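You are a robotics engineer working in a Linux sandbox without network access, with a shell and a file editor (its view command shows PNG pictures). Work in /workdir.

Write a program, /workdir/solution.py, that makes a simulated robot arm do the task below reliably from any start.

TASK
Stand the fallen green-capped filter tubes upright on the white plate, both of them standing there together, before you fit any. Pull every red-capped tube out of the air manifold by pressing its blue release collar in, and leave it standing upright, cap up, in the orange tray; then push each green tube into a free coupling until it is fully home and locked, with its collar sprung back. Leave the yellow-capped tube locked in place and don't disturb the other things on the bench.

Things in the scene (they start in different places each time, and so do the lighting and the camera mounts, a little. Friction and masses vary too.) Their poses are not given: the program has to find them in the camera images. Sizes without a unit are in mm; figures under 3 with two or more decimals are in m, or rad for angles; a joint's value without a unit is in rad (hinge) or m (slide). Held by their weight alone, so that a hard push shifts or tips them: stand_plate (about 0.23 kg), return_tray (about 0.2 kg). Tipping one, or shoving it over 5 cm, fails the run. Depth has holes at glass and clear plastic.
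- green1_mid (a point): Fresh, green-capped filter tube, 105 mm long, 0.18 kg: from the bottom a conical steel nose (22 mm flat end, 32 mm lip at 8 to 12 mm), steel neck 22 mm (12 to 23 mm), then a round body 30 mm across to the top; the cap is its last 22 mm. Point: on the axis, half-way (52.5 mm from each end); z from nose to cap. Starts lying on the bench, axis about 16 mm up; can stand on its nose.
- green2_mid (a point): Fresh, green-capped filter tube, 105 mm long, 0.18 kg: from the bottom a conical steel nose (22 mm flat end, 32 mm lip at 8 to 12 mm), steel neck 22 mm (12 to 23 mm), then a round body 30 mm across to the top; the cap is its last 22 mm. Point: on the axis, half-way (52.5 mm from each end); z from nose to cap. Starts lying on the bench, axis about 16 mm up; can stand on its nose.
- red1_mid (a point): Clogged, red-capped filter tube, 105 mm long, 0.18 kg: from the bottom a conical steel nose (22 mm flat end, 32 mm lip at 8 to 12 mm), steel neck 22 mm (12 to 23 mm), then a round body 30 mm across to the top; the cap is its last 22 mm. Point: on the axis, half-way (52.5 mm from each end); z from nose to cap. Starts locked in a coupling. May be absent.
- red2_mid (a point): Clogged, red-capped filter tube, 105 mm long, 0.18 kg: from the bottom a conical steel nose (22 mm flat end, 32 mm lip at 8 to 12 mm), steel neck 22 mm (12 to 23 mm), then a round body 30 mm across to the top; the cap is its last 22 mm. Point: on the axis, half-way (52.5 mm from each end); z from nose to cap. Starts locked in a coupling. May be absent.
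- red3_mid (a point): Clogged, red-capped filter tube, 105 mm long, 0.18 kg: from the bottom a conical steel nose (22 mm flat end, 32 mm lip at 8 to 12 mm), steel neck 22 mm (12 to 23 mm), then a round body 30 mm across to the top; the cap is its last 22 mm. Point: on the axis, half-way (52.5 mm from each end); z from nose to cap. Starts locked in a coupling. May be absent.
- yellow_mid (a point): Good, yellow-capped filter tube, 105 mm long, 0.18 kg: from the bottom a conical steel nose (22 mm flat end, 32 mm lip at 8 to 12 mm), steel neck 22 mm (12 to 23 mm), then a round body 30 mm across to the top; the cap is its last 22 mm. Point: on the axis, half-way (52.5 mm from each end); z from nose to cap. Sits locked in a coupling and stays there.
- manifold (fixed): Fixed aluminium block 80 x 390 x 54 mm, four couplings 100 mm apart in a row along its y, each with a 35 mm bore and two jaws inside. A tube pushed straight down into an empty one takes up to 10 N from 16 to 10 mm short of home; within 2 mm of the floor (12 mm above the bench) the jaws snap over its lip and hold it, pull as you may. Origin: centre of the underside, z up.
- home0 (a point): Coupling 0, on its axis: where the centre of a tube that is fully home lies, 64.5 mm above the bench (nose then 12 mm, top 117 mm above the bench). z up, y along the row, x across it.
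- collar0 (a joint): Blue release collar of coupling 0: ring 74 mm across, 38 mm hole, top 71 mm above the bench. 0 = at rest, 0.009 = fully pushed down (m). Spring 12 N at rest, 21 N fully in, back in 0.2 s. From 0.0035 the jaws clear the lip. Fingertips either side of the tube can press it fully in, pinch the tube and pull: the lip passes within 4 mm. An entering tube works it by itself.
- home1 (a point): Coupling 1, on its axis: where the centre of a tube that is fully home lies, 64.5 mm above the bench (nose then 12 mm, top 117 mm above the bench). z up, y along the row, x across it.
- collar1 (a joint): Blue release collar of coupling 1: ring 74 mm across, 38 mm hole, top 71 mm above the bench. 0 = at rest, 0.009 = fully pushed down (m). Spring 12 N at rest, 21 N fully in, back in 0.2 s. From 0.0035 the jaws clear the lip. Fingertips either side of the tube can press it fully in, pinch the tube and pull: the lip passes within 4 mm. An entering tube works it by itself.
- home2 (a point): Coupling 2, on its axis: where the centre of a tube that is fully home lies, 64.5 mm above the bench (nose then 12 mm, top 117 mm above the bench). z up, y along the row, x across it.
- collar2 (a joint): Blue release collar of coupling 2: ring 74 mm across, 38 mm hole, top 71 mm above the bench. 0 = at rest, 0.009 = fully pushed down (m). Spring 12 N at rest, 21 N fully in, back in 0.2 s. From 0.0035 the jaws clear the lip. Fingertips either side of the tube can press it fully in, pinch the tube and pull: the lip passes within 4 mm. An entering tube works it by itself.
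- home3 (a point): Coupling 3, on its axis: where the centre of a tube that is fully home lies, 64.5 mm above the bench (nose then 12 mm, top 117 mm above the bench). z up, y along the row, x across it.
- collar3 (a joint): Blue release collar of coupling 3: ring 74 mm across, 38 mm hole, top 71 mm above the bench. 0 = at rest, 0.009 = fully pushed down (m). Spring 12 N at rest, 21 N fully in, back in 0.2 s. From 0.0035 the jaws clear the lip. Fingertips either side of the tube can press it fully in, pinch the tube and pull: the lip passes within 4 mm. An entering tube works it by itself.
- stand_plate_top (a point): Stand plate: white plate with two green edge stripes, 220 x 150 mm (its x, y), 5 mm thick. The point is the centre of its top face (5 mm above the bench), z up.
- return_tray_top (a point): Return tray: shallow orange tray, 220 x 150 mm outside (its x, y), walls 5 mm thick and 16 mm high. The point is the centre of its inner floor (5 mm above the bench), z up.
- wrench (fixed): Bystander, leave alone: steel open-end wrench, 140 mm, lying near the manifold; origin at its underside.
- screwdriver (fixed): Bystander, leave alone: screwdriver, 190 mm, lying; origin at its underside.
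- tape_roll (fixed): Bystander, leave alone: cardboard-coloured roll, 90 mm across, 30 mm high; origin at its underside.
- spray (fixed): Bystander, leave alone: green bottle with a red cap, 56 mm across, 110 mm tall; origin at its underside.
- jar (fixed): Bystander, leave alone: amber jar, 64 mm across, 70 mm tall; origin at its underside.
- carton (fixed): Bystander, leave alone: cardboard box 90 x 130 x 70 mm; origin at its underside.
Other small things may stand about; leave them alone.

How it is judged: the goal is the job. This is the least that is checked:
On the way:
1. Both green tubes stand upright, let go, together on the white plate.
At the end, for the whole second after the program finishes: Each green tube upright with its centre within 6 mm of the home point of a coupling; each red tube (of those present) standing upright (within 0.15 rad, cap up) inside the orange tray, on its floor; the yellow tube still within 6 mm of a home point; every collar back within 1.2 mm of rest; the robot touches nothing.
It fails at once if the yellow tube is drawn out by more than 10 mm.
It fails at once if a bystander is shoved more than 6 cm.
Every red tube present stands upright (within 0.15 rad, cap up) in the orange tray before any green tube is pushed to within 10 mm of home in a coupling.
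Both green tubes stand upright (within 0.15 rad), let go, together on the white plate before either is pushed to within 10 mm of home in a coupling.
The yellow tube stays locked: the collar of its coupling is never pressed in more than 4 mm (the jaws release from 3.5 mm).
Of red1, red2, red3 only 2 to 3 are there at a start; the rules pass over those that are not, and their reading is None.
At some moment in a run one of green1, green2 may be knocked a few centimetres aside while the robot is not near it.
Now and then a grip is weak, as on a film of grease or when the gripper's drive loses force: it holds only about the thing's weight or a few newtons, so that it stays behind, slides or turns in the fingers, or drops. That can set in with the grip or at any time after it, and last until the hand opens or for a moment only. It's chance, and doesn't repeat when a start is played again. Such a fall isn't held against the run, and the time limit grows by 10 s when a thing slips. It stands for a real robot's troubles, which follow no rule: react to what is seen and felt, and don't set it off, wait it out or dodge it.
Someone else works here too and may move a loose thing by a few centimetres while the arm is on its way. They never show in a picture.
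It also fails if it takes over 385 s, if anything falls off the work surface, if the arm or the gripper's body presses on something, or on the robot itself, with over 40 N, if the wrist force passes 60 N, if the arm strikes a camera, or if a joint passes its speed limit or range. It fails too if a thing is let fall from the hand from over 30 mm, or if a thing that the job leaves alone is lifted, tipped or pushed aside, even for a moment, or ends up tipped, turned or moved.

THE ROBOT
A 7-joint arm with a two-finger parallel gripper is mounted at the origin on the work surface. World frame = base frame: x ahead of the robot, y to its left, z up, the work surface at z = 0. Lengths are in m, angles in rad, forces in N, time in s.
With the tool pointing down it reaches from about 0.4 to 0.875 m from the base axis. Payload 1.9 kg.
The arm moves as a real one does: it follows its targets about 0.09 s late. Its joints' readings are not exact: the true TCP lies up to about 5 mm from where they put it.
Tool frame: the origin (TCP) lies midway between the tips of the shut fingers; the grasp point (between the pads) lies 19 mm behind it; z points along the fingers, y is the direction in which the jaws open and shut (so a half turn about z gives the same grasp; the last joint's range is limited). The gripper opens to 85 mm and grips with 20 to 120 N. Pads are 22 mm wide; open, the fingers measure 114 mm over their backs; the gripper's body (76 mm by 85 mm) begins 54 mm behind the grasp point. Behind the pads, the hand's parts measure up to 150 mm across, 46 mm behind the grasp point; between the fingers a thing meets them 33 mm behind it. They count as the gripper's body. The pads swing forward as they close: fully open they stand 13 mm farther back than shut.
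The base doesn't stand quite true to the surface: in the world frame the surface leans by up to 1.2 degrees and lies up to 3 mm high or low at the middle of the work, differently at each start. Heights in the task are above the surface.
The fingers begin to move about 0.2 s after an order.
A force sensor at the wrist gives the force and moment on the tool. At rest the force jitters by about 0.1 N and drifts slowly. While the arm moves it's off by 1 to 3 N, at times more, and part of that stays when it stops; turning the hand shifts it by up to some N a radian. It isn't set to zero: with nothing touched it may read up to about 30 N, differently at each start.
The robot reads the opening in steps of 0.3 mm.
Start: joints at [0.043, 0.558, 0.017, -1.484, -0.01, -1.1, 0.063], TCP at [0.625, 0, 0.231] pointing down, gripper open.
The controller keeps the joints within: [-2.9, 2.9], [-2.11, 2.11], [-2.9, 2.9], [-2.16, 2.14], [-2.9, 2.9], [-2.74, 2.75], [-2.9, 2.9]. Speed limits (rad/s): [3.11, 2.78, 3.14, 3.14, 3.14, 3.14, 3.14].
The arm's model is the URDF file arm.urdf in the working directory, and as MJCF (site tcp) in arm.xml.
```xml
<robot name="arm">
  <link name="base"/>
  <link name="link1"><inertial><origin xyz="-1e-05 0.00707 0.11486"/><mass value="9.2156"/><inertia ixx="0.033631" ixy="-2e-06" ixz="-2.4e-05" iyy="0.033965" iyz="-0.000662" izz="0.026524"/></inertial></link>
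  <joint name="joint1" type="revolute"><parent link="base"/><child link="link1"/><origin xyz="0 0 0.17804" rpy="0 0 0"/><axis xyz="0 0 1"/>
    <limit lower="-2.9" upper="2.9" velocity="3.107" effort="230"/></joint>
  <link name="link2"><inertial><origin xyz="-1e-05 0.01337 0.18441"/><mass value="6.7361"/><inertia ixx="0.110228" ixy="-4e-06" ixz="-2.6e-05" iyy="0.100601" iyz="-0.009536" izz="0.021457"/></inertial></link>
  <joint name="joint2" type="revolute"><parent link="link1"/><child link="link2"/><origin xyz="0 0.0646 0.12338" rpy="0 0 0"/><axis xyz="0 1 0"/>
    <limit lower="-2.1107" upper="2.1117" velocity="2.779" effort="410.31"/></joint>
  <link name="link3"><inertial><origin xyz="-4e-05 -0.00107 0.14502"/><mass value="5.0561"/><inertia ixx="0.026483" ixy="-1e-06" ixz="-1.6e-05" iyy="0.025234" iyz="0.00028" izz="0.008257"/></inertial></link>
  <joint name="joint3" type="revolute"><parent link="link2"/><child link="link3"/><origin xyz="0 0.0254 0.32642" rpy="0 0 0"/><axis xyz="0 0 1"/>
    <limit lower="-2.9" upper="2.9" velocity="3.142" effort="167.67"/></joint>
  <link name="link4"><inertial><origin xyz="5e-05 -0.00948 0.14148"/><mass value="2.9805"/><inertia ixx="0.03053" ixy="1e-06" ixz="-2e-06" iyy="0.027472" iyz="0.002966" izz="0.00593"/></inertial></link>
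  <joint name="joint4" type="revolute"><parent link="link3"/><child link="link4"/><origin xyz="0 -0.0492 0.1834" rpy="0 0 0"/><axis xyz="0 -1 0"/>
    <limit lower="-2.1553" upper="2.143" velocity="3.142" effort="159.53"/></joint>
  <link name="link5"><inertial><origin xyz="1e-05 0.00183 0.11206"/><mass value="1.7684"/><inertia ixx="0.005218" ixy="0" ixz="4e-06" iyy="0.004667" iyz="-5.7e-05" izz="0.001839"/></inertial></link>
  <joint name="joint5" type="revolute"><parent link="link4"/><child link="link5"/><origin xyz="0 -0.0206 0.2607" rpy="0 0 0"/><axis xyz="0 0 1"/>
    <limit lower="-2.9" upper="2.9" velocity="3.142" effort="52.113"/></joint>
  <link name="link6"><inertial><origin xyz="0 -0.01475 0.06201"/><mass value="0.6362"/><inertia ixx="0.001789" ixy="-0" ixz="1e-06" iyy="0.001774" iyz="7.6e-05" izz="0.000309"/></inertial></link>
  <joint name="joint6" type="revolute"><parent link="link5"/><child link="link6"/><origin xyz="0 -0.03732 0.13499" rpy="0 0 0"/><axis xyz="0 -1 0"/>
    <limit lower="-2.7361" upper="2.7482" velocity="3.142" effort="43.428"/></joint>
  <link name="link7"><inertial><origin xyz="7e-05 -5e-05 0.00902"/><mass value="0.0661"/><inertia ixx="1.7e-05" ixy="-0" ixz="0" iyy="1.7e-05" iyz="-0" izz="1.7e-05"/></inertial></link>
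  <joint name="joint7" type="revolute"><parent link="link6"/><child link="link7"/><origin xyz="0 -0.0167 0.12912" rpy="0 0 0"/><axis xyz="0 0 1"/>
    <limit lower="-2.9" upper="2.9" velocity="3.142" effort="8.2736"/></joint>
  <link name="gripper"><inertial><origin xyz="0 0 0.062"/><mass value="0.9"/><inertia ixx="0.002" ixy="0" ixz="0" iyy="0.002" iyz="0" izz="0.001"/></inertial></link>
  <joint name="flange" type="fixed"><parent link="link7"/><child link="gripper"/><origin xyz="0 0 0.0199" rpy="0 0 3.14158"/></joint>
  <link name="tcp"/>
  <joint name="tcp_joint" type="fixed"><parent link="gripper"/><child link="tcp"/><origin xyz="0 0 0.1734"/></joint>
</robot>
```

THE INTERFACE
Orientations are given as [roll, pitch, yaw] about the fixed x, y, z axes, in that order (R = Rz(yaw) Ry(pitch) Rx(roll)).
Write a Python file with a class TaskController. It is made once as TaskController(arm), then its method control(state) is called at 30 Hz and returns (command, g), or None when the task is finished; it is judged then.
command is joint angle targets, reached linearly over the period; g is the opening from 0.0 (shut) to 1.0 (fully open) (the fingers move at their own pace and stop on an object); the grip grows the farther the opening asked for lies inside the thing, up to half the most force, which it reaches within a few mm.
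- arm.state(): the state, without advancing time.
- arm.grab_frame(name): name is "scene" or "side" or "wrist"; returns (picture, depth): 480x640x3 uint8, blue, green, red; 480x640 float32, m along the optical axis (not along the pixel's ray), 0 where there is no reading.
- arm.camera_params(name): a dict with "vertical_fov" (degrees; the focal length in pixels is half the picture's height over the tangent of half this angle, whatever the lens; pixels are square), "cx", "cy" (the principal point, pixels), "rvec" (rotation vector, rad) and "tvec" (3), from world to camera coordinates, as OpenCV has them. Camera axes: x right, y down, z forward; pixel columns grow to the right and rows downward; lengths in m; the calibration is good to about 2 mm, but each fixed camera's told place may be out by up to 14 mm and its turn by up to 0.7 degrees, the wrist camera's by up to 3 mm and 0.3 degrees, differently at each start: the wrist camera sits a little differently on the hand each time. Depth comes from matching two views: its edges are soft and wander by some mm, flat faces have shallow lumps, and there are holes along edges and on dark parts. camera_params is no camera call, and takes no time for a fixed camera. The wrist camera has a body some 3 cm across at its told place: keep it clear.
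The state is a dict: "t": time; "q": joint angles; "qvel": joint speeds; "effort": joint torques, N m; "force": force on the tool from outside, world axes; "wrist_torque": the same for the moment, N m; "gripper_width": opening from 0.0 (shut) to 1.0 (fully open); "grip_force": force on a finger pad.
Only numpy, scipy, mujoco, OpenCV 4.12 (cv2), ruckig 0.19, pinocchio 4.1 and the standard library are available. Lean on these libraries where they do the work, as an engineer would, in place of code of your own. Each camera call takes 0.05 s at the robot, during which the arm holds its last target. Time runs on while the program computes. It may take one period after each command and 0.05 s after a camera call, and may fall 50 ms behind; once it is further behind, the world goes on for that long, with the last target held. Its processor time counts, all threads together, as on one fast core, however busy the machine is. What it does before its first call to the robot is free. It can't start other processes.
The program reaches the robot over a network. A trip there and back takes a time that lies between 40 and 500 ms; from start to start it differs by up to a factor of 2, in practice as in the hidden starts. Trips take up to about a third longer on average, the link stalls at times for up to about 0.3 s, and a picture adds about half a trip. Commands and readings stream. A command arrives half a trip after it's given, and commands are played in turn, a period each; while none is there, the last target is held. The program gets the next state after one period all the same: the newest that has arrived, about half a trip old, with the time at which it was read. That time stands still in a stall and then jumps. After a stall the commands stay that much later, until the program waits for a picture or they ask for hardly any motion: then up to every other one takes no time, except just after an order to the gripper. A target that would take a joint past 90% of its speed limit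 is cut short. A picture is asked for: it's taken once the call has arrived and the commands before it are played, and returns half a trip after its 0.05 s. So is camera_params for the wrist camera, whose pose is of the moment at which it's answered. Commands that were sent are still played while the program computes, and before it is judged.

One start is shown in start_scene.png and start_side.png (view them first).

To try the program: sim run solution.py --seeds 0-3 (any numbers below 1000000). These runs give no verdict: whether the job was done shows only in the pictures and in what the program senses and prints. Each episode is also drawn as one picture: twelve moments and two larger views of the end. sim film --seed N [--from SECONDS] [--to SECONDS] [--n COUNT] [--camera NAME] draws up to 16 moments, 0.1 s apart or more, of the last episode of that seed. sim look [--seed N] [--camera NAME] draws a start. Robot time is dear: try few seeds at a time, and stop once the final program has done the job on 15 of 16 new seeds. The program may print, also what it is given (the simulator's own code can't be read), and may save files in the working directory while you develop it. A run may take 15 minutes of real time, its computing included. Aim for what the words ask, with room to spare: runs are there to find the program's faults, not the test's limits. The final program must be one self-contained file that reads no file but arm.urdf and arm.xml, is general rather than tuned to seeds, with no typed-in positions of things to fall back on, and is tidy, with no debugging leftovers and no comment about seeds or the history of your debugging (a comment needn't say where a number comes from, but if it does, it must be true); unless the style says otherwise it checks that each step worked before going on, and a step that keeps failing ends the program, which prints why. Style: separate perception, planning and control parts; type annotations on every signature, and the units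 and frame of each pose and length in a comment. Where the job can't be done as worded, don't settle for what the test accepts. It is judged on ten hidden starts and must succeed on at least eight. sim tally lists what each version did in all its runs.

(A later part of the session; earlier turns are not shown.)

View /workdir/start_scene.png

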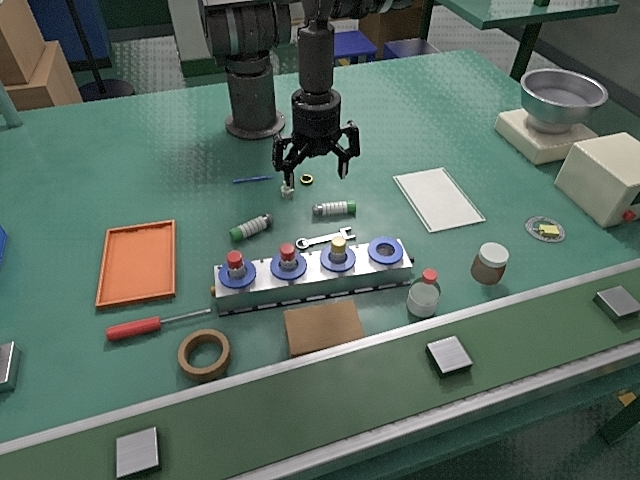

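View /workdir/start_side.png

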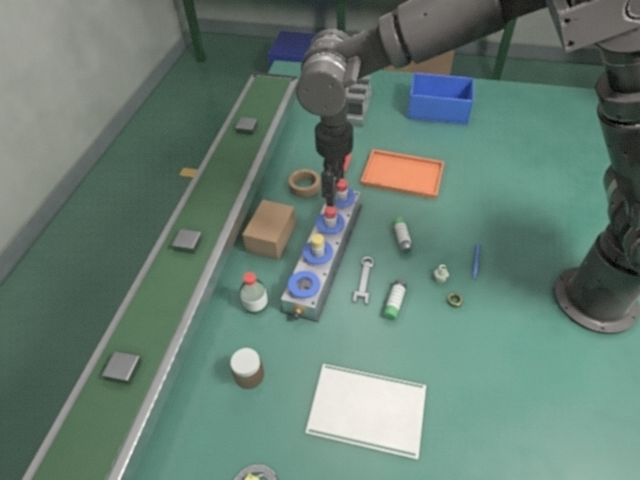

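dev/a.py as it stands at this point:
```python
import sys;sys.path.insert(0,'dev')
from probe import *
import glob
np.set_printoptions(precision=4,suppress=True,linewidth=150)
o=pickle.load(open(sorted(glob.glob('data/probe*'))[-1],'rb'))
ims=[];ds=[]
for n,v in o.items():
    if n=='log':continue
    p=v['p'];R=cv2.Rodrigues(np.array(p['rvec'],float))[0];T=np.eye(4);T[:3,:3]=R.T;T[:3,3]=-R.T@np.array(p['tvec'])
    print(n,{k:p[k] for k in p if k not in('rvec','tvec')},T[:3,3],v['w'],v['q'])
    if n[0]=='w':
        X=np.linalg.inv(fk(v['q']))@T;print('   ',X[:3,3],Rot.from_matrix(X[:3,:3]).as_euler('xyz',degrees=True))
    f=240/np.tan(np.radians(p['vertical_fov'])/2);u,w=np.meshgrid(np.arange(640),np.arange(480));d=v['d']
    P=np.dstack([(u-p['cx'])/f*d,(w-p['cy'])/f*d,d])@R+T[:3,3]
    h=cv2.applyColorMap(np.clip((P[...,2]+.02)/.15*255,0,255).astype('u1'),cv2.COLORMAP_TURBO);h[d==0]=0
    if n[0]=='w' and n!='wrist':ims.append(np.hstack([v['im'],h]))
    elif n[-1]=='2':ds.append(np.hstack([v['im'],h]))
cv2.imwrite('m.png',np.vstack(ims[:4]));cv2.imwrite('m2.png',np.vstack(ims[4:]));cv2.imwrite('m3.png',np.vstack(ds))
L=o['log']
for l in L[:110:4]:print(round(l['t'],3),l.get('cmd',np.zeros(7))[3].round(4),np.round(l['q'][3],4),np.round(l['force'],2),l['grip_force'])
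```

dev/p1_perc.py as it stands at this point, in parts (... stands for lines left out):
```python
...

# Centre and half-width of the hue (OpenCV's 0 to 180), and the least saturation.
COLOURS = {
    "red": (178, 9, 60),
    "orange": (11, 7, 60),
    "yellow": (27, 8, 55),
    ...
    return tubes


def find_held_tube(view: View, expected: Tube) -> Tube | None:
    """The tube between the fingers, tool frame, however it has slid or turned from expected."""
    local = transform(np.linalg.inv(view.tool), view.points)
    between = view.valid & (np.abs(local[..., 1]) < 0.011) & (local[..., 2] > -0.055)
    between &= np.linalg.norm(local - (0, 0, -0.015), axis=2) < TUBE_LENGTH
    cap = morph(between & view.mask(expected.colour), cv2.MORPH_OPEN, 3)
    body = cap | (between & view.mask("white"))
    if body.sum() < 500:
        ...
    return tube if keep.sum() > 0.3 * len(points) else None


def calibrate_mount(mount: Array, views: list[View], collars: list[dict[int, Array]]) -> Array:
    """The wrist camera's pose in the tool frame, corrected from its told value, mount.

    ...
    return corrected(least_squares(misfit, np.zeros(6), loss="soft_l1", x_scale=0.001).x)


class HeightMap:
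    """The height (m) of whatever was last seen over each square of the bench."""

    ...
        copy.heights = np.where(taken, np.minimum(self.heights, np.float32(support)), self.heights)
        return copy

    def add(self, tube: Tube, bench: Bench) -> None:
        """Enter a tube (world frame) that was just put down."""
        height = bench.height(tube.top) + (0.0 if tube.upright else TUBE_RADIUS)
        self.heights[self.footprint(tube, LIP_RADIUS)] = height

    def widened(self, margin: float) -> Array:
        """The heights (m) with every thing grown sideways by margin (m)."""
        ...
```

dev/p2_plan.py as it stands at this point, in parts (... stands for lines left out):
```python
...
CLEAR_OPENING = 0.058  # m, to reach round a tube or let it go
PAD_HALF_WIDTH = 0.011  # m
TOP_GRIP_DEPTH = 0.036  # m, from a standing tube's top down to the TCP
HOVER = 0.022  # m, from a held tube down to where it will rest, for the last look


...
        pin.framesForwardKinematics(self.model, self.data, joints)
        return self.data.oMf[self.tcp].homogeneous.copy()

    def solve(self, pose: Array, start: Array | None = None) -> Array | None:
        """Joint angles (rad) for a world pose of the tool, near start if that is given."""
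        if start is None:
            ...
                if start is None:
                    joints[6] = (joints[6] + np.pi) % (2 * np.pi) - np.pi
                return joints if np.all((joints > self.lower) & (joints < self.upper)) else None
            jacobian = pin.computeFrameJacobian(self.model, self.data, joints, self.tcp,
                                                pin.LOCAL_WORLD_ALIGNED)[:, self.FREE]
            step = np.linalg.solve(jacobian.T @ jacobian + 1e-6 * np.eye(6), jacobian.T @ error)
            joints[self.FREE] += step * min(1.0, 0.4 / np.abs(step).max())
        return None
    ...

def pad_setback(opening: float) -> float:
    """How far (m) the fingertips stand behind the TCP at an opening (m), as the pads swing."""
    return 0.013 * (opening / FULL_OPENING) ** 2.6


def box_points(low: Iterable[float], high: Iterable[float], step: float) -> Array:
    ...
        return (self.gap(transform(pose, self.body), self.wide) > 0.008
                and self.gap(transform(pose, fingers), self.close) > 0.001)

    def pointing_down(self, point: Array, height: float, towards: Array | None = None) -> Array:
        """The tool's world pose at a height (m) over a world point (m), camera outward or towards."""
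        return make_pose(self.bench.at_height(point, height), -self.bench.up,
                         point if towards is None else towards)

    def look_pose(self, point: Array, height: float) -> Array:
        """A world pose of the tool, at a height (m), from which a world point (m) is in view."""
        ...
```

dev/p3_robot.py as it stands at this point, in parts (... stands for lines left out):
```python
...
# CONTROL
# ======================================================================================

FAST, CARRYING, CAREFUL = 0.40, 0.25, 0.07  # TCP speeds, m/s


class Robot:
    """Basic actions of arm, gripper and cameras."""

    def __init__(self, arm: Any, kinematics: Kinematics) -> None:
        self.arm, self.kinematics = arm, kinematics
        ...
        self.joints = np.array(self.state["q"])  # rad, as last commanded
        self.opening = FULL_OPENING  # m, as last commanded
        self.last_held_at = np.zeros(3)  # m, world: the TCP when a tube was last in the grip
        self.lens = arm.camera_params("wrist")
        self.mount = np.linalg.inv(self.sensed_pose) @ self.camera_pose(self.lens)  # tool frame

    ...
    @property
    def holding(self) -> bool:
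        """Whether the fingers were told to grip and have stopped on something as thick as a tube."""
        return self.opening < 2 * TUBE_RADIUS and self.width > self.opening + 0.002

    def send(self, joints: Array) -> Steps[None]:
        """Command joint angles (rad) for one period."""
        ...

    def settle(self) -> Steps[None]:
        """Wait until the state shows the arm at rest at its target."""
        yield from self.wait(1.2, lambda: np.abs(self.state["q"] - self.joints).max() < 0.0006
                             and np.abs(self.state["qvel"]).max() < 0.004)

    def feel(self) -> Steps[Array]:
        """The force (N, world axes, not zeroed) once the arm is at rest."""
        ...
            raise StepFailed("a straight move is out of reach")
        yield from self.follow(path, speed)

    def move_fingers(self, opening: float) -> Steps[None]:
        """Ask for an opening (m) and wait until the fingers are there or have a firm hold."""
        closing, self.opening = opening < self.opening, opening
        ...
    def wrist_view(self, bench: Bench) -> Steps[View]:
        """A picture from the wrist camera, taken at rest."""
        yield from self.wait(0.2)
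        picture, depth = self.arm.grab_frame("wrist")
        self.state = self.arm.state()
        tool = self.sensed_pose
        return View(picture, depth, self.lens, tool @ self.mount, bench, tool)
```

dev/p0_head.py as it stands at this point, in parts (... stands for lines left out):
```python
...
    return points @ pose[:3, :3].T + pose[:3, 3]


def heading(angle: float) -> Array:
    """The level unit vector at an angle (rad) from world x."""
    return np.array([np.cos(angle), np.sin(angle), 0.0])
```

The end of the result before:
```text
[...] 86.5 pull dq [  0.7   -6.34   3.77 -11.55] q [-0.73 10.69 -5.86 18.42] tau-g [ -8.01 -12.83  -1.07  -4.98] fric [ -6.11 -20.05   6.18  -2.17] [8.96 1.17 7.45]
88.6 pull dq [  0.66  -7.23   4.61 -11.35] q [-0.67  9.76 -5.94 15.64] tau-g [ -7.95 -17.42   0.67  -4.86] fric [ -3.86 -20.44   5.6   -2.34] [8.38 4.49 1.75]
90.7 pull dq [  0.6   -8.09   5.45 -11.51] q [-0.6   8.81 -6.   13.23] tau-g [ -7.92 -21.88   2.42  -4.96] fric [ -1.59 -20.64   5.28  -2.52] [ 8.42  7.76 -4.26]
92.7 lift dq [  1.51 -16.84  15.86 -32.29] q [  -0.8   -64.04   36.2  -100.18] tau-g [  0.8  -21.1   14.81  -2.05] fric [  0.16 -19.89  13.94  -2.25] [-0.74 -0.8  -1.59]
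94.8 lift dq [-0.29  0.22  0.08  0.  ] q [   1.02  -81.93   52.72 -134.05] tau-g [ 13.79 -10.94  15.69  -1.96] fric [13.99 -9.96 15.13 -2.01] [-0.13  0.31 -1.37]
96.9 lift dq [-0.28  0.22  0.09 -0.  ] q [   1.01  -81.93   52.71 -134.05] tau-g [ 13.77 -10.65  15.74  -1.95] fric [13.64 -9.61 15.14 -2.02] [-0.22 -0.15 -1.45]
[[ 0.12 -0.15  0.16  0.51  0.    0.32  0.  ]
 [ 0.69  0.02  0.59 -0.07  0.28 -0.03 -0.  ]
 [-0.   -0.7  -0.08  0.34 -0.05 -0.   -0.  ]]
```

```bash
cd /workdir; python3 - <<'E'
import re
def sub(f,a,b):
    s=open(f).read();assert a in s,(f,a);open(f,'w').write(s.replace(a,b))
sub('dev/p1_perc.py','"red": (178, 9, 60)','"red": (167, 18, 60)')
sub('dev/p1_perc.py',"""    between &= np.linalg.norm(local - (0, 0, -0.015), axis=2) < TUBE_LENGTH
""","""    between &= (np.linalg.norm(local - (0, 0, -0.015), axis=2) < TUBE_LENGTH) & (view.heights > 0.02)
""")
sub('dev/p2_plan.py',"    return 0.013 * (opening / FULL_OPENING) ** 2.6\n","""    link, pivot = 0.0575, 0.0057  # m: the finger's link, and half the opening where it stands straight
    return float(np.sqrt(link**2 - pivot**2) - np.sqrt(link**2 - (opening / 2 - pivot) ** 2))
""")
sub('dev/p2_plan.py',"HOVER = 0.022","HOVER = 0.050")
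sub('dev/p2_plan.py','''    def pointing_down(self, point: Array, height: float, towards: Array | None = None) -> Array:
        """The tool's world pose at a height (m) over a world point (m), camera outward or towards."""
        return make_pose(self.bench.at_height(point, height), -self.bench.up,
                         point if towards is None else towards)
''','''    def pointing_down(self, point: Array, height: float) -> Array:
        """The tool's world pose at a height (m) over a world point (m), camera ahead."""
        return make_pose(self.bench.at_height(point, height), -self.bench.up, heading(0.0))
''')
sub('dev/p2_plan.py','''            jacobian = pin.computeFrameJacobian(self.model, self.data, joints, self.tcp,
                                                pin.LOCAL_WORLD_ALIGNED)[:, self.FREE]
''','''            jacobian = self.jacobian(joints)[:, self.FREE]
''')
sub('dev/p2_plan.py','''    def solve(self''','''    def jacobian(self, joints: Array) -> Array:
        """The TCP's shift (m) and turn (rad), world axes, for each radian of each joint."""
        return pin.computeFrameJacobian(self.model, self.data, joints, self.tcp, pin.LOCAL_WORLD_ALIGNED)

    def solve(self''')
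sub('dev/p3_robot.py','''TCP speeds, m/s
''','''TCP speeds, m/s

# While the hand is in contact, a joint that reverses sticks until its target has moved this far (rad).
JOINT_SLACK = np.array([0.0, 0.0070, 0.0, 0.0105, 0.0, 0.0055, 0.0])
WRIST = [4, 5]  # the joints that give way to a sideways force
''')
sub('dev/p3_robot.py','''        self.lens = arm''','''        self.round_trips: list[float] = []  # s, of the network, as timed at each picture
        self.lens = arm''')
sub('dev/p3_robot.py','''        yield from self.wait(1.2, lambda: np.abs(self.state["q"] - self.joints).max() < 0.0006
                             and np.abs(self.state["qvel"]).max() < 0.004)
''','''        yield from self.wait(self.delay)
        yield from self.wait(0.5, lambda: np.abs(self.state["qvel"]).max() < 0.01)
''')
sub('dev/p3_robot.py','''    def send(''','''    @property
    def delay(self) -> float:
        """The time (s) from a command to the state that shows its effect."""
        return 1.15 * float(np.clip(np.median(self.round_trips), 0.15, 0.5)) + 0.12

    def send(''')
sub('dev/p3_robot.py','''        picture, depth = self.arm.grab_frame("wrist")
        self.state = self.arm.state()
''','''        asked = self.state["t"]
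        picture, depth = self.arm.grab_frame("wrist")
        self.state = self.arm.state()
        self.round_trips.append((self.state["t"] - asked - 0.05) / 1.5)
''')
sub('dev/p3_robot.py','''    def move_fingers(''','''    def push(self, start: Array, direction: Array, legs: list[tuple[float, float]], limit: float,
             zero: Array, reversing: bool = False) -> Steps[float | None]:
        """Feel along a line from a world pose, the wrist giving way sideways, until something resists.

        direction: unit vector, world. legs: pairs of a distance from start (m) and the overshoot
        (m) that the network's delay may cause on the way there, which sets the speed. limit: the
        resistance (N) to stop at. zero: the force reading (N, world) with nothing touched.
        reversing: the hand is in contact and came the opposite way.
        Returns the distance (m) at which the limit was met, or None if it was not.
        """
        joints = self.joints
        travel = float((self.pose[:3, 3] - start[:3, 3]) @ direction)
        jacobian = self.kinematics.jacobian(joints)
        slack = reversing * JOINT_SLACK * np.sign(np.linalg.pinv(jacobian * (JOINT_SLACK > 0))[:, :3] @ direction)
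        give, stamp, began = np.zeros(7), None, self.state["t"]
        for distance, overshoot in [*legs, (legs[-1][0], 0.0)]:
            lingering = 0.0 if overshoot else self.delay  # s, for the last readings to come in
            while travel < distance or lingering > 0:
                force = self.state["force"] - zero
                reached = float((self.sensed_pose[:3, 3] - start[:3, 3]) @ direction)
                if -force @ direction > limit:
                    return reached
                if self.state["t"] != stamp:  # stand still while the link stalls
                    stamp = self.state["t"]
                    travel = min(distance, travel + overshoot / self.delay * PERIOD)
                    lingering -= PERIOD
                    sideways = across(force, direction)
                    sideways *= max(0.0, 1 - 2.5 / (np.linalg.norm(sideways) + 1e-9))
                    give[WRIST] += 0.0012 / self.delay * PERIOD * (sideways @ jacobian[:3, WRIST])
                    give = give.clip(-0.02, 0.02)
                joints = self.kinematics.solve(shifted(start, travel * direction), joints * (1, 1, 0, 1, 1, 1, 1))
                if joints is None:
                    raise StepFailed("a feeling move is out of reach")
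                share = min((self.state["t"] - began) / 0.3, np.interp(reached, (0.008, 0.022), (1, 0)))
                yield from self.send(joints + give + share * slack)
        return None

    def move_fingers(''')
E
cat > dev/p4_job.py <<'E'
STAND_COLOURS = {"red": "orange", "green": "white"}  # where each kind of tube is stood
PRESS_OPENING = 0.0345  # m: fingertips on the collar, just clear of the tube
PRESS_DEPTH = 0.0082  # m; the pads swing the rest of the way as they pinch
LIGHT_OPENING = 0.0299  # m: a grip that lets the tube slide before the wrist is overloaded
SPARE_TRIES = 5  # for each stage of the job


@dataclass
class Coupling:
    """One coupling of the manifold."""

    collar: Array  # m, world: centre of the collar's top face
    holds: str | None = None  # colour of the tube that is in it


class Job:
    """The steps of the job, and what is known about the bench."""

    def __init__(self, robot: Robot) -> None:
        self.robot, self.kinematics = robot, robot.kinematics
        self.bench = Bench(np.array([0.0, 0.0, 1.0]), 0.0)
        self.map = HeightMap()
        self.couplings: list[Coupling] = []
        self.stands: dict[str, Stand] = {}  # by the colour of their tubes
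        self.held: Tube | None = None  # tool frame
        self.leads: list[Array] = []  # m, world: where to look first for a stray tube
        self.reach_calibrated = False

    def run(self) -> Steps[None]:
        """The whole job."""
        try:
            yield from self.survey()
            reds = sum(coupling.holds == "red" for coupling in self.couplings)
            yield from self.fill_stand("red", reds)
            yield from self.fill_stand("green", 2)
            yield from self.fit_greens()
            yield from self.fill_stand("red", reds)
            self.report("done: red tubes in the tray, green tubes locked")
        except (JobFailed, StepFailed) as reason:
            self.report(f"giving up: {reason}")

    def report(self, message: str) -> None:
        """Print a line of progress."""
        print(f"{self.robot.state['t']:5.1f} s  {message}")

    # ---- Looking and moving

    def planner(self, without: Tube | None = None) -> Planner:
        """A planner for the bench as last seen, less one tube (world frame) if given."""
        heights = self.map if without is None else self.map.without(without, self.bench)
        return Planner(self.kinematics, heights, self.bench, self.robot.mount[:3, 3])

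    def look(self) -> Steps[View]:
        """Take a wrist picture; update the bench, the map and the pose of a held tube."""
        view = yield from self.robot.wrist_view(self.bench)
        self.bench = view.bench
        if self.held is not None:
            if not self.robot.holding:
                raise StepFailed(f"the {self.held.colour} tube slipped out of the hand")
            seen = find_held_tube(view, self.held)
            if seen is None:
                raise StepFailed("the held tube cannot be made out")
            self.held = seen
        self.map.update(view, self.held)
        return view

    def travel(self, pose: Array, via: Array | None = None) -> Steps[None]:
        """Go to a world pose by a free route, past the world pose via if given."""
        path = self.planner().route(self.robot.joints, pose, self.held, via)
        yield from self.robot.follow(path, FAST if self.held is None else CARRYING)

    def look_at(self, point: Array, height: float = 0.31) -> Steps[View]:
        """Look down on a world point (m), the TCP at a height (m)."""
        if self.held is None:
            self.robot.opening = FULL_OPENING
        yield from self.travel(self.planner().look_pose(point, height))
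        return (yield from self.look())

    def search(self, find: Callable[[View], Result | None], what: str, first: list[Array]) -> Steps[Result]:
        """Look at some world points (m), then all over the bench in reach, until find succeeds."""
        sweep = [radius * heading(bearing) for radius, bearing in (
            (0.5, 0.0), (0.55, 0.7), (0.76, 0.4), (0.76, 0.0), (0.76, -0.4), (0.55, -0.7),
            (0.42, -1.0), (0.42, 0.0), (0.42, 1.0))]  # m, rad
        for point, height in [(point, 0.31) for point in first] + [(point, 0.36) for point in sweep]:
            found = find((yield from self.look_at(point, height)))
            if found is not None:
                return found
        raise JobFailed(f"cannot find {what}")

    def survey(self) -> Steps[None]:
        """Find the manifold, the plate and the tray, and calibrate the wrist camera."""
        views = [self.robot.fixed_view(name, self.bench) for name in ("scene", "side")]
        for view in views:
            self.map.update(view)
            for colour, stand_colour in STAND_COLOURS.items():
                if (stand := find_stand(view, stand_colour)) is not None:
                    self.stands[colour] = stand
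        self.bench = views[-1].bench
        views.append((yield from self.look()))
        rows = [np.mean(row, axis=0) for view in views[::-1] if (row := find_collars_roughly(view))]
        self.couplings = yield from self.search(self.read_manifold, "the manifold and its tubes", rows)
        self.report(f"the couplings hold {[coupling.holds for coupling in self.couplings]}")
        yield from self.calibrate(next(c for c in self.couplings if c.holds == "red"))

    @staticmethod
    def read_manifold(view: View) -> list[Coupling] | None:
        """The couplings and their tubes, if the picture shows them as a start should have them."""
        collars = [measure_collar(view, guess) for guess in find_collars_roughly(view) or []]
        if not collars or any(collar is None for collar in collars):
            return None
        couplings = [Coupling(collar) for collar in collars]
        for colour, coupling in itertools.product(("red", "yellow"), couplings):
            if tube_in_coupling(view, colour, coupling.collar) is not None:
                coupling.holds = colour
        colours = [coupling.holds for coupling in couplings]
        return couplings if colours.count("yellow") == 1 and colours.count("red") >= 2 else None

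    def calibrate(self, coupling: Coupling) -> Steps[None]:
        """Correct the wrist camera's mount by turning the hand over a collar."""
        yield from self.travel(self.over(coupling))
        middle, views, collars = self.robot.joints, [], []
        for turn in (-1.5, 1.5, 0.0):  # rad
            turned = (middle + turn * np.eye(7)[6]).clip(self.kinematics.lower, self.kinematics.upper)
            yield from self.robot.follow(np.array([self.robot.joints, turned]), FAST)
            view = yield from self.look()
            if (collar := measure_collar(view, coupling.collar)) is not None:
                views.append(view)
                collars.append(collar)
        if len(views) < 2:
            raise JobFailed("the collar was not seen well enough to calibrate the wrist camera")
        self.robot.mount = calibrate_mount(self.robot.mount, views, collars)

    def over(self, coupling: Coupling) -> Array:
        """The tool's world pose from which to look at a coupling and the tube in it."""
        return self.planner().pointing_down(coupling.collar, HOME_TOP_HEIGHT + 0.04)

    def beside(self, coupling: Coupling, pose: Array) -> Array:
        """A world pose over a coupling moved towards the base, so as to carry clear of the row."""
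        row = unit(self.couplings[-1].collar - self.couplings[0].collar)
        return shifted(pose, -0.14 * unit(across(across(coupling.collar, self.bench.up), row)))

    def look_at_coupling(self, coupling: Coupling, colour: str) -> Steps[Tube | None]:
        """Measure a collar from above; the tube of this colour (world frame) that is in it."""
        self.robot.opening = FULL_OPENING
        yield from self.travel(self.over(coupling))
        view = yield from self.look()
        collar = measure_collar(view, coupling.collar)
        if collar is not None:
            coupling.collar = collar
        return tube_in_coupling(view, colour, coupling.collar)

    def look_at_stand(self, colour: str) -> Steps[list[Tube]]:
        """Find the tray or plate afresh; the tubes of this colour (world frame) standing on it."""
        def find(view: View) -> tuple[View, Stand] | None:
            """The picture and the stand in it."""
            stand = find_stand(view, STAND_COLOURS[colour])
            return None if stand is None else (view, stand)

        known = self.stands.get(colour)
        first = [] if known is None else [known.centre + shift * known.along for shift in (0.01, 0.05, -0.04)]
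        view, self.stands[colour] = yield from self.search(find, f"the {STAND_COLOURS[colour]} stand", first)
        tubes = find_tubes(view, colour)
        self.leads += [tube.centre for tube in tubes if self.is_stray(tube)]
        return [tube for tube in tubes if self.is_on_stand(tube)]

    def is_on_stand(self, tube: Tube) -> bool:
        """Whether a tube (world frame) stands squarely on its tray or plate."""
        return (tube.upright and self.stands[tube.colour].margin(tube.nose) > 0.017
                and abs(self.bench.height(tube.nose) - STAND_HEIGHT) < 0.003)

    def is_stray(self, tube: Tube) -> bool:
        """Whether a tube (world frame) is neither on its stand nor locked in a coupling."""
        if not tube.upright:
            return True
        if any(np.linalg.norm((tube.top - c.collar)[:2]) < 0.02 for c in self.couplings):
            return self.bench.height(tube.top) > HOME_TOP_HEIGHT + 0.004
        on_a_stand = any(stand.margin(tube.nose) > 0 for stand in self.stands.values())
        on_the_bench = self.bench.height(tube.nose) < 0.0025  # the bottle's red cap is higher
        return not self.is_on_stand(tube) and (on_a_stand or on_the_bench)

    # ---- Stages

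    def fill_stand(self, colour: str, count: int) -> Steps[list[Tube]]:
        """Get count tubes of a colour standing on their stand; returns them, world frame."""
        for tries_left in range(count + SPARE_TRIES, -1, -1):
            standing = yield from self.look_at_stand(colour)
            self.report(f"{len(standing)} of {count} {colour} tubes on their stand")
            if len(standing) >= count:
                return standing
            if tries_left:
                yield from self.attempt(self.bring_to_stand(colour))
        raise JobFailed(f"the {colour} tubes keep failing to stand")

    def fit_greens(self) -> Steps[None]:
        """Take the green tubes from the plate and lock them in free couplings."""
        for _ in range(2 + SPARE_TRIES):
            left = 2 - sum(coupling.holds == "green" for coupling in self.couplings)
            standing = yield from self.fill_stand("green", left)
            coupling = min((c for c in self.couplings if c.holds is None),
                           key=lambda c: np.linalg.norm(c.collar - standing[0].centre))
            yield from self.attempt(self.insert(standing[0], coupling))
            yield from self.attempt(self.seat(coupling))
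            if left == 1 and coupling.holds == "green":
                return
        raise JobFailed("the green tubes keep failing to lock")

    def attempt(self, step: Steps[None]) -> Steps[None]:
        """Try a step; if it fails, say why and get the hand empty and clear."""
        try:
            yield from step
        except StepFailed as reason:
            self.report(f"trouble: {reason}")
            if self.held is not None and self.robot.holding:
                yield from self.set_aside()
            elif self.held is not None:
                self.held = None
                self.leads.append(self.robot.last_held_at)
            self.robot.opening = max(self.robot.opening, CLEAR_OPENING)

    def bring_to_stand(self, colour: str) -> Steps[None]:
        """Fetch one tube, out of its coupling or from where it has strayed, and stand it up."""
        def find(view: View) -> Tube | None:
            """The stray tube nearest to the hand."""
            strays = [tube for tube in find_tubes(view, colour) if self.is_stray(tube)]
            return min(strays, key=lambda t: np.linalg.norm(t.centre - view.tool[:3, 3]), default=None)

        clogged = [c for c in self.couplings if c.holds == colour == "red"]
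        if clogged:
            yield from self.pull_out(clogged[0])
            yield from self.put_down(self.beside(clogged[0], self.robot.pose))
        else:
            leads, self.leads = self.leads[::-1], []
            yield from self.pick_up((yield from self.search(find, f"a {colour} tube", leads)))
            yield from self.put_down()

    # ---- Steps

    def pull_out(self, coupling: Coupling) -> Steps[None]:
        """Press a collar in with the fingertips, pinch the red tube and draw it out."""
        robot = self.robot
        tube = yield from self.look_at_coupling(coupling, "red")
        if tube is None or self.is_stray(tube):
            coupling.holds = None
            self.leads.append(coupling.collar)
            raise StepFailed("the red tube is no longer locked in its coupling")
        up = self.bench.up
        at_collar = make_pose(coupling.collar, -up, heading(0.0))
        robot.opening = 0.048
        yield from robot.move_straight(shifted(at_collar, 0.065 * up), CARRYING)
        yield from robot.move_straight(shifted(at_collar, 0.005 * up), CAREFUL)
        robot.opening = PRESS_OPENING
        zero = yield from robot.feel()
        try:
            pressed = yield from self.press_collar(at_collar, zero)
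            yield from robot.move_fingers(GRIP_OPENING)
            if (yield from robot.push(pressed, up, [(0.060, 0.003)], 14.0, zero, reversing=True)) is not None:
                raise StepFailed("the red tube does not come free")
        except StepFailed:
            yield from self.let_go(0.045)
            raise
        yield from robot.move_straight(shifted(pressed, 0.085 * up), CAREFUL)
        if not robot.holding:
            yield from self.let_go(0.045)
            raise StepFailed("the red tube stayed behind")
        coupling.holds = None
        self.map = self.map.without(tube, self.bench)
        self.map.raise_to(tube, COLLAR_HEIGHT)
        self.held = Tube("red", tube.centre, up).seen_from(pressed)
        yield from self.look()

    def press_collar(self, at_collar: Array, zero: Array) -> Steps[Array]:
        """Press a collar in from just above at_collar; returns the pressed pose (both world).

        zero: the force reading (N, world) with nothing touched.
        """
        robot, down = self.robot, at_collar[:3, 2]
        touch = yield from robot.push(at_collar, down, [(0.008, 0.003)], 6.0, zero)
        if touch is None:
            raise StepFailed("the collar was not felt")
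        if not self.reach_calibrated:  # the touch shows how far the camera is from the fingertips
            robot.mount[2, 3] += np.clip(touch - pad_setback(PRESS_OPENING), -0.004, 0.004)
            self.reach_calibrated = True
        aim = touch + PRESS_DEPTH + 0.0015  # m; the arm yields to the spring
        for _ in range(4):
            yield from robot.push(at_collar, down, [(aim, 0.003)], 24.0, zero)
            depth = (robot.sensed_pose[:3, 3] - at_collar[:3, 3]) @ down - touch
            if depth > PRESS_DEPTH - 0.0003 or (zero - robot.state["force"]) @ down > 24.0:
                break
            aim += PRESS_DEPTH - depth
        if depth < 0.006:
            raise StepFailed("the collar does not go in")
        return shifted(at_collar, (touch + depth) * down)

    def pick_up(self, tube: Tube) -> Steps[None]:
        """Take hold of a standing or fallen tube (world frame) and lift it."""
        robot, grasp = self.robot, None
        for _ in range(4):
            planned, grasp = grasp, next(self.planner(without=tube).grasps(tube), None)
            if grasp is None:
                raise StepFailed(f"no room to grasp the {tube.colour} tube")
            if planned is not None and poses_agree(planned.pose, grasp.pose, 0.015, 0.2):
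                break
            robot.opening = grasp.opening
            yield from self.travel(grasp.before)
            tubes = find_tubes((yield from self.look()), tube.colour)
            tubes = [seen for seen in tubes if np.linalg.norm(seen.centre - tube.centre) < 0.07]
            if not tubes:
                self.leads.append(tube.centre)
                raise StepFailed(f"the {tube.colour} tube is no longer where it was")
            tube = min(tubes, key=lambda seen: np.linalg.norm(seen.centre - tube.centre))
        else:
            raise StepFailed(f"the {tube.colour} tube does not lie still")
        if robot.opening != grasp.opening:
            yield from robot.move_fingers(grasp.opening)
        yield from robot.move_straight(shifted(grasp.pose, -0.045 * grasp.pose[:3, 2]), CAREFUL)
        yield from robot.move_straight(grasp.pose, CAREFUL)
        yield from robot.wait(0.2)
        yield from robot.move_fingers(GRIP_OPENING)
        self.held, robot.last_held_at = tube.seen_from(grasp.pose), tube.centre
        self.map = self.map.without(tube, self.bench)
        yield from robot.move_straight(shifted(grasp.pose, HOVER * self.bench.up), CAREFUL)
        yield from self.look()

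    def put_down(self, via: Array | None = None) -> Steps[None]:
        """Stand the held tube on its stand or, failing that, lay it where it is easy to take again.

        via: a world pose of the tool to swing by on the way.
        """
        colour = self.held.colour
        for _ in range(4):
            planner, stand = self.planner(), self.stands[colour]
            place = (planner.standing_place(self.held, stand, self.robot.joints)
                     or planner.lying_place(self.held, stand))
            if place is None:
                raise StepFailed(f"no place for the {colour} tube")
            goal, planned = place
            yield from self.travel(shifted(planned, HOVER * self.bench.up), via)
            via, floor = None, self.bench.height(goal.centre)
            view = yield from self.look()
            goal = Tube(colour, self.bench.at_height(goal.centre, floor), self.bench.up if goal.upright else goal.axis)
            planner = self.planner()
            pose = planner.holding_pose(self.held, goal, planned[:3, 1])
            if goal.upright and not stand_is_under(view, STAND_COLOURS[colour], goal.nose):
                self.report("the stand has moved")
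                yield from self.look_at_stand(colour)
            elif (poses_agree(pose, planned, 0.02, 0.15) and planner.can_release(shifted(pose, 0.002 * self.bench.up))
                  and planner.room_at(goal.centre, STAND_HEIGHT) > 0.028):
                break
        else:
            raise StepFailed(f"the {colour} tube keeps shifting in the hand")
        yield from self.lower(pose)
        yield from self.robot.push(pose, -self.bench.up, [(0.006, 0.0012)], 4.0, self.zero)
        yield from self.let_go(CLEAR_OPENING)
        self.map.add(goal, self.bench)
        if not goal.upright:
            self.leads.append(goal.centre)

    def lower(self, pose: Array) -> Steps[None]:
        """Bring the held tube, lightly gripped, to just above a world pose of the tool."""
        self.robot.opening = LIGHT_OPENING
        yield from self.robot.move_straight(shifted(pose, 0.035 * self.bench.up), CAREFUL)
        self.zero = yield from self.robot.feel()
        yield from self.robot.push(pose, -self.bench.up, [(-0.004, 0.012)], 6.0, self.zero)

    def let_go(self, opening: float) -> Steps[None]:
        """Open the fingers to opening (m) and back off along them."""
        yield from self.robot.move_fingers(opening)
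        self.held = None
        pose = self.robot.sensed_pose
        yield from self.robot.move_straight(shifted(pose, -0.075 * pose[:3, 2]), 2 * CAREFUL)

    def set_aside(self) -> Steps[None]:
        """Feel the way down to whatever is under the held tube and leave it there."""
        robot = self.robot
        robot.opening = LIGHT_OPENING
        zero, start = (yield from robot.feel()), robot.pose
        drop = self.bench.height(start[:3, 3]) - 0.012  # m
        yield from robot.push(start, -self.bench.up, [(drop, 0.005)], 4.0, zero)
        self.leads.append(start[:3, 3])
        yield from self.let_go(CLEAR_OPENING)

    def insert(self, tube: Tube, coupling: Coupling) -> Steps[None]:
        """Take a standing green tube (world frame) and push it into a free coupling."""
        robot = self.robot
        yield from self.pick_up(tube)
        planned = None
        for _ in range(4):
            up = self.bench.up
            if self.held.axis[2] > -np.cos(0.25):
                yield from self.put_down()
                raise StepFailed("the green tube had turned in the hand")
            entering = Tube("green", coupling.collar + up * TUBE_LENGTH / 2, up)
            pose = self.planner().holding_pose(self.held, entering, heading(-np.pi / 2))
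            if planned is not None and poses_agree(pose, planned, 0.012, 0.08):
                break
            hover = shifted(pose, HOVER * up)
            yield from self.travel(hover, self.beside(coupling, hover) if planned is None else None)
            collar = measure_collar((yield from self.look()), coupling.collar)
            coupling.collar, planned = (coupling.collar if collar is None else collar), pose
        else:
            raise StepFailed("the green tube keeps shifting in the hand")
        yield from self.lower(pose)
        home = COLLAR_HEIGHT + TUBE_LENGTH - HOME_TOP_HEIGHT  # m, from entering
        yield from robot.push(pose, -up, [(home - 0.003, 0.005), (home + 0.008, 0.0015)], 18.0, self.zero)
        yield from self.let_go(0.045)

    def seat(self, coupling: Coupling) -> Steps[None]:
        """Check that a green tube is home and the collar back; press on the cap if it is not."""
        robot = self.robot
        for presses_left in (2, 1, 0):
            tube = yield from self.look_at_coupling(coupling, "green")
            if tube is None:
                self.leads.append(coupling.collar)
                return
            proud = self.bench.height(tube.top) - HOME_TOP_HEIGHT
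            sunk = COLLAR_HEIGHT - self.bench.height(coupling.collar)
            self.report(f"green tube {proud * 1000:.1f} mm short of home, collar {sunk * 1000:.1f} mm in")
            if proud < 0.0015 and sunk < 0.001:
                coupling.holds = "green"
                return
            if presses_left:
                up = self.bench.up
                on_cap = make_pose(tube.top, -up, heading(0.0))
                yield from robot.move_straight(shifted(on_cap, 0.025 * up), CAREFUL)
                yield from robot.move_fingers(0.008)
                yield from robot.move_straight(shifted(on_cap, 0.004 * up), CAREFUL)
                zero = yield from robot.feel()
                yield from robot.push(on_cap, -up, [(proud - 0.002, 0.003), (proud + 0.006, 0.0012)], 20.0, zero)
                yield from robot.move_straight(shifted(on_cap, 0.02 * up), CAREFUL)
        raise StepFailed("the green tube does not go home")


class TaskController:
    """Runs the job, one command at each call."""

    def __init__(self, arm: Any) -> None:
        self.robot = Robot(arm, Kinematics())
        self.steps = Job(self.robot).run()

    def control(self, state: dict[str, Any]) -> Command | None:
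        """The next joint targets (rad) and opening (0 to 1), or None when the job is over."""
        self.robot.state = state
        return next(self.steps, None)
E
python3 - <<'E'
def sub(f,a,b):
    s=open(f).read();assert a in s,(f,a);open(f,'w').write(s.replace(a,b))
sub('dev/p0_head.py','def heading(','''def poses_agree(first: Array, second: Array, distance: float, angle: float) -> bool:
    """Whether two poses in one frame are within a distance (m) and an angle (rad)."""
    turn = pin.log3(first[:3, :3].T @ second[:3, :3])
    return bool(np.linalg.norm(first[:3, 3] - second[:3, 3]) < distance and np.linalg.norm(turn) < angle)


def heading(''')
sub('dev/p1_perc.py','def find_held_tube(','''def tube_in_coupling(view: View, colour: str, collar: Array) -> Tube | None:
    """The tube of this colour (world frame) that stands in the collar at a world point (m)."""
    return next((tube for tube in find_tubes(view, colour)
                 if tube.upright and np.linalg.norm((tube.top - collar)[:2]) < 0.02), None)


def find_held_tube(''')
s=open('dev/p1_perc.py').read()
a=s.index('def calibrate_mount');b=s.index('class HeightMap')
s=s[:a]+'''def calibrate_mount(mount: Array, views: list[View], collars: list[Array]) -> Array:
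    """The wrist camera's pose in the tool frame, corrected from its told value, mount.

    The views differ by turns of the last joint; collars holds one collar's centre as measured in
    each (m, world). With the right mount the views agree on that point and on the bench's normal.
    """
    def corrected(change: Array) -> Array:
        """The mount after a shift (m) and a turn (rad), both in the tool frame."""
        pose = shifted(mount, change[:3])
        pose[:3, :3] = Rotation.from_rotvec(change[3:]).as_matrix() @ mount[:3, :3]
        return pose

    def misfit(change: Array) -> Array:
        """Disagreements, and the change itself, in units of their expected size."""
        moves = [view.tool @ corrected(change) @ np.linalg.inv(view.camera) for view in views]
        ups = np.array([move[:3, :3] @ view.bench.up for move, view in zip(moves, views)])
        points = np.array([transform(move, collar) for move, collar in zip(moves, collars)])
        return np.concatenate([change[:3] / 0.003, change[3:] / 0.005,
                               (ups - ups.mean(axis=0)).ravel() / 0.001,
                               (points - points.mean(axis=0)).ravel() / 0.0003])

    return corrected(least_squares(misfit, np.zeros(6), x_scale=0.001).x)


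'''+s[b:]
s=s.replace('''    def add(self, tube: Tube, bench: Bench) -> None:
        """Enter a tube (world frame) that was just put down."""
        height = bench.height(tube.top) + (0.0 if tube.upright else TUBE_RADIUS)
        self.heights[self.footprint(tube, LIP_RADIUS)] = height
''','''    def mark(self, tube: Tube, radius: float, height: float) -> None:
        """Set the height (m) of the squares within radius (m) of a tube's axis (world frame)."""
        self.heights[self.footprint(tube, radius)] = height
''')
open('dev/p1_perc.py','w').write(s)
sub('dev/p4_job.py','''        self.map = self.map.without(tube, self.bench)
        self.map.raise_to(tube, COLLAR_HEIGHT)
''','''        self.map.mark(tube, COLLAR_RADIUS, COLLAR_HEIGHT)
''')
sub('dev/p4_job.py','self.map.add(goal, self.bench)','self.map.mark(goal, LIP_RADIUS, self.bench.height(goal.top) + (0.0 if goal.upright else TUBE_RADIUS))')
sub('dev/p3_robot.py','''        return self.opening < 2 * TUBE_RADIUS and self.width > self.opening + 0.002
''','''        return self.opening < 2 * TUBE_RADIUS and self.width > GRIP_OPENING + 0.002
''')
E
cat > dev/dbg.py <<'E'

import pickle as _pk, time as _tm, os as _os, sys as _sys
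_Base=TaskController
class TaskController(_Base):
    def __init__(s,arm):
        s.dir=f'data/r{int(_tm.time()*1000)%10**9}_{_os.getpid()}';_os.makedirs(s.dir);print('DIR',s.dir)
        s.buf=[];s.n=0;s.f=open(s.dir+'/log.pkl','wb');outer=s
        class A:
            def state(_):return arm.state()
            def camera_params(_,n):return arm.camera_params(n)
            def grab_frame(_,n):
                outer.raw=arm.grab_frame(n);return outer.raw
        super().__init__(A())
        wv=s.robot.wrist_view
        def w(b):
            v=yield from wv(b);j=s.job()
            _pk.dump(dict(im=s.raw[0],d=s.raw[1],lens=s.robot.lens,cam=v.camera,tool=v.tool,bench=(b.up,b.offset),t=s.robot.state['t'],tag=s.tag,held=None if j.held is None else vars(j.held)),open(f"{s.dir}/v{s.robot.state['t']:05.1f}.pkl",'wb'));return v
        s.robot.wrist_view=w;s.tag=''
    def job(s):return s.steps.gi_frame.f_locals['self']
    def control(s,st):
        c=super().control(st);g=s.steps;names=[]
        while g is not None and g.gi_frame is not None:names.append(g.gi_code.co_name);g=g.gi_yieldfrom
        s.tag='/'.join(names[1:-1]);r=s.robot
        s.buf.append(dict(st,cmd=r.pose[:3,3],meas=r.sensed_pose[:3,3],qc=r.joints,op=r.opening,tag=s.tag))
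        if len(s.buf)>=10 or c is None:_pk.dump(s.buf,s.f);s.f.flush();s.buf=[]
        if c is None:print('delay',r.delay,'mount',r.mount[:3,3].round(4))
        return c
E
cat > dev/build.sh <<'E'
cd /workdir; cat dev/p0_head.py dev/p1_perc.py dev/p2_plan.py dev/p3_robot.py dev/p4_job.py > solution.py; cat solution.py dev/dbg.py > dev/sol_dbg.py
E
sh dev/build.sh; time sim run dev/sol_dbg.py --seeds 2
```

```text
seed 2: ran (240.05 s, 3.98 s of it while the program computed)
  peaks (forces smoothed over 0.04 s; joint_speed as a share of its limit): {'wrist_N': 50.13, 'joint_speed': 0.53}; upsets: ['green2 knocked at 54.0 s', 'green1 was moved 19 mm at 80.3 s']
  printed:
    DIR data/r224219256_3683
      3.2 s  the couplings hold ['red', 'red', 'yellow', 'red']
     13.7 s  0 of 3 red tubes on their stand
     25.0 s  trouble: the red tube does not come free
     26.9 s  0 of 3 red tubes on their stand
     38.3 s  trouble: the red tube does not come free
     40.1 s  0 of 3 red tubes on their stand
     42.1 s  trouble: the red tube is no longer locked in its coupling
     44.0 s  0 of 3 red tubes on their stand
     75.8 s  1 of 3 red tubes on their stand
    110.6 s  2 of 3 red tubes on their stand
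    131.8 s  3 of 3 red tubes on their stand
    134.9 s  0 of 2 green tubes on their stand
    157.1 s  1 of 2 green tubes on their stand
    168.8 s  trouble: no room to grasp the green tube
    172.0 s  1 of 2 green tubes on their stand
    183.7 s  trouble: no room to grasp the green tube
    186.9 s  1 of 2 green tubes on their stand
    198.6 s  trouble: no room to grasp the green tube
    201.8 s  1 of 2 green tubes on their stand
    215.8 s  trouble: the green tube is no longer where it was
    218.7 s  1 of 2 green tubes on their stand
    221.1 s  trouble: no room to grasp the green tube
    223.7 s  1 of 2 green tubes on their stand
    235.4 s  trouble: no room to grasp the green tube
    238.6 s  1 of 2 green tubes on their stand
    238.6 s  giving up: the green tubes keep failing to stand
    delay 0.4521966666666774 mount [ 0.0765  0.0136 -0.144 ]
seed 2 drawn, picture: /workdir/pics/film_3_2.png
1 run

real	5m2.296s
user	0m0.026s
sys	0m0.008s
```

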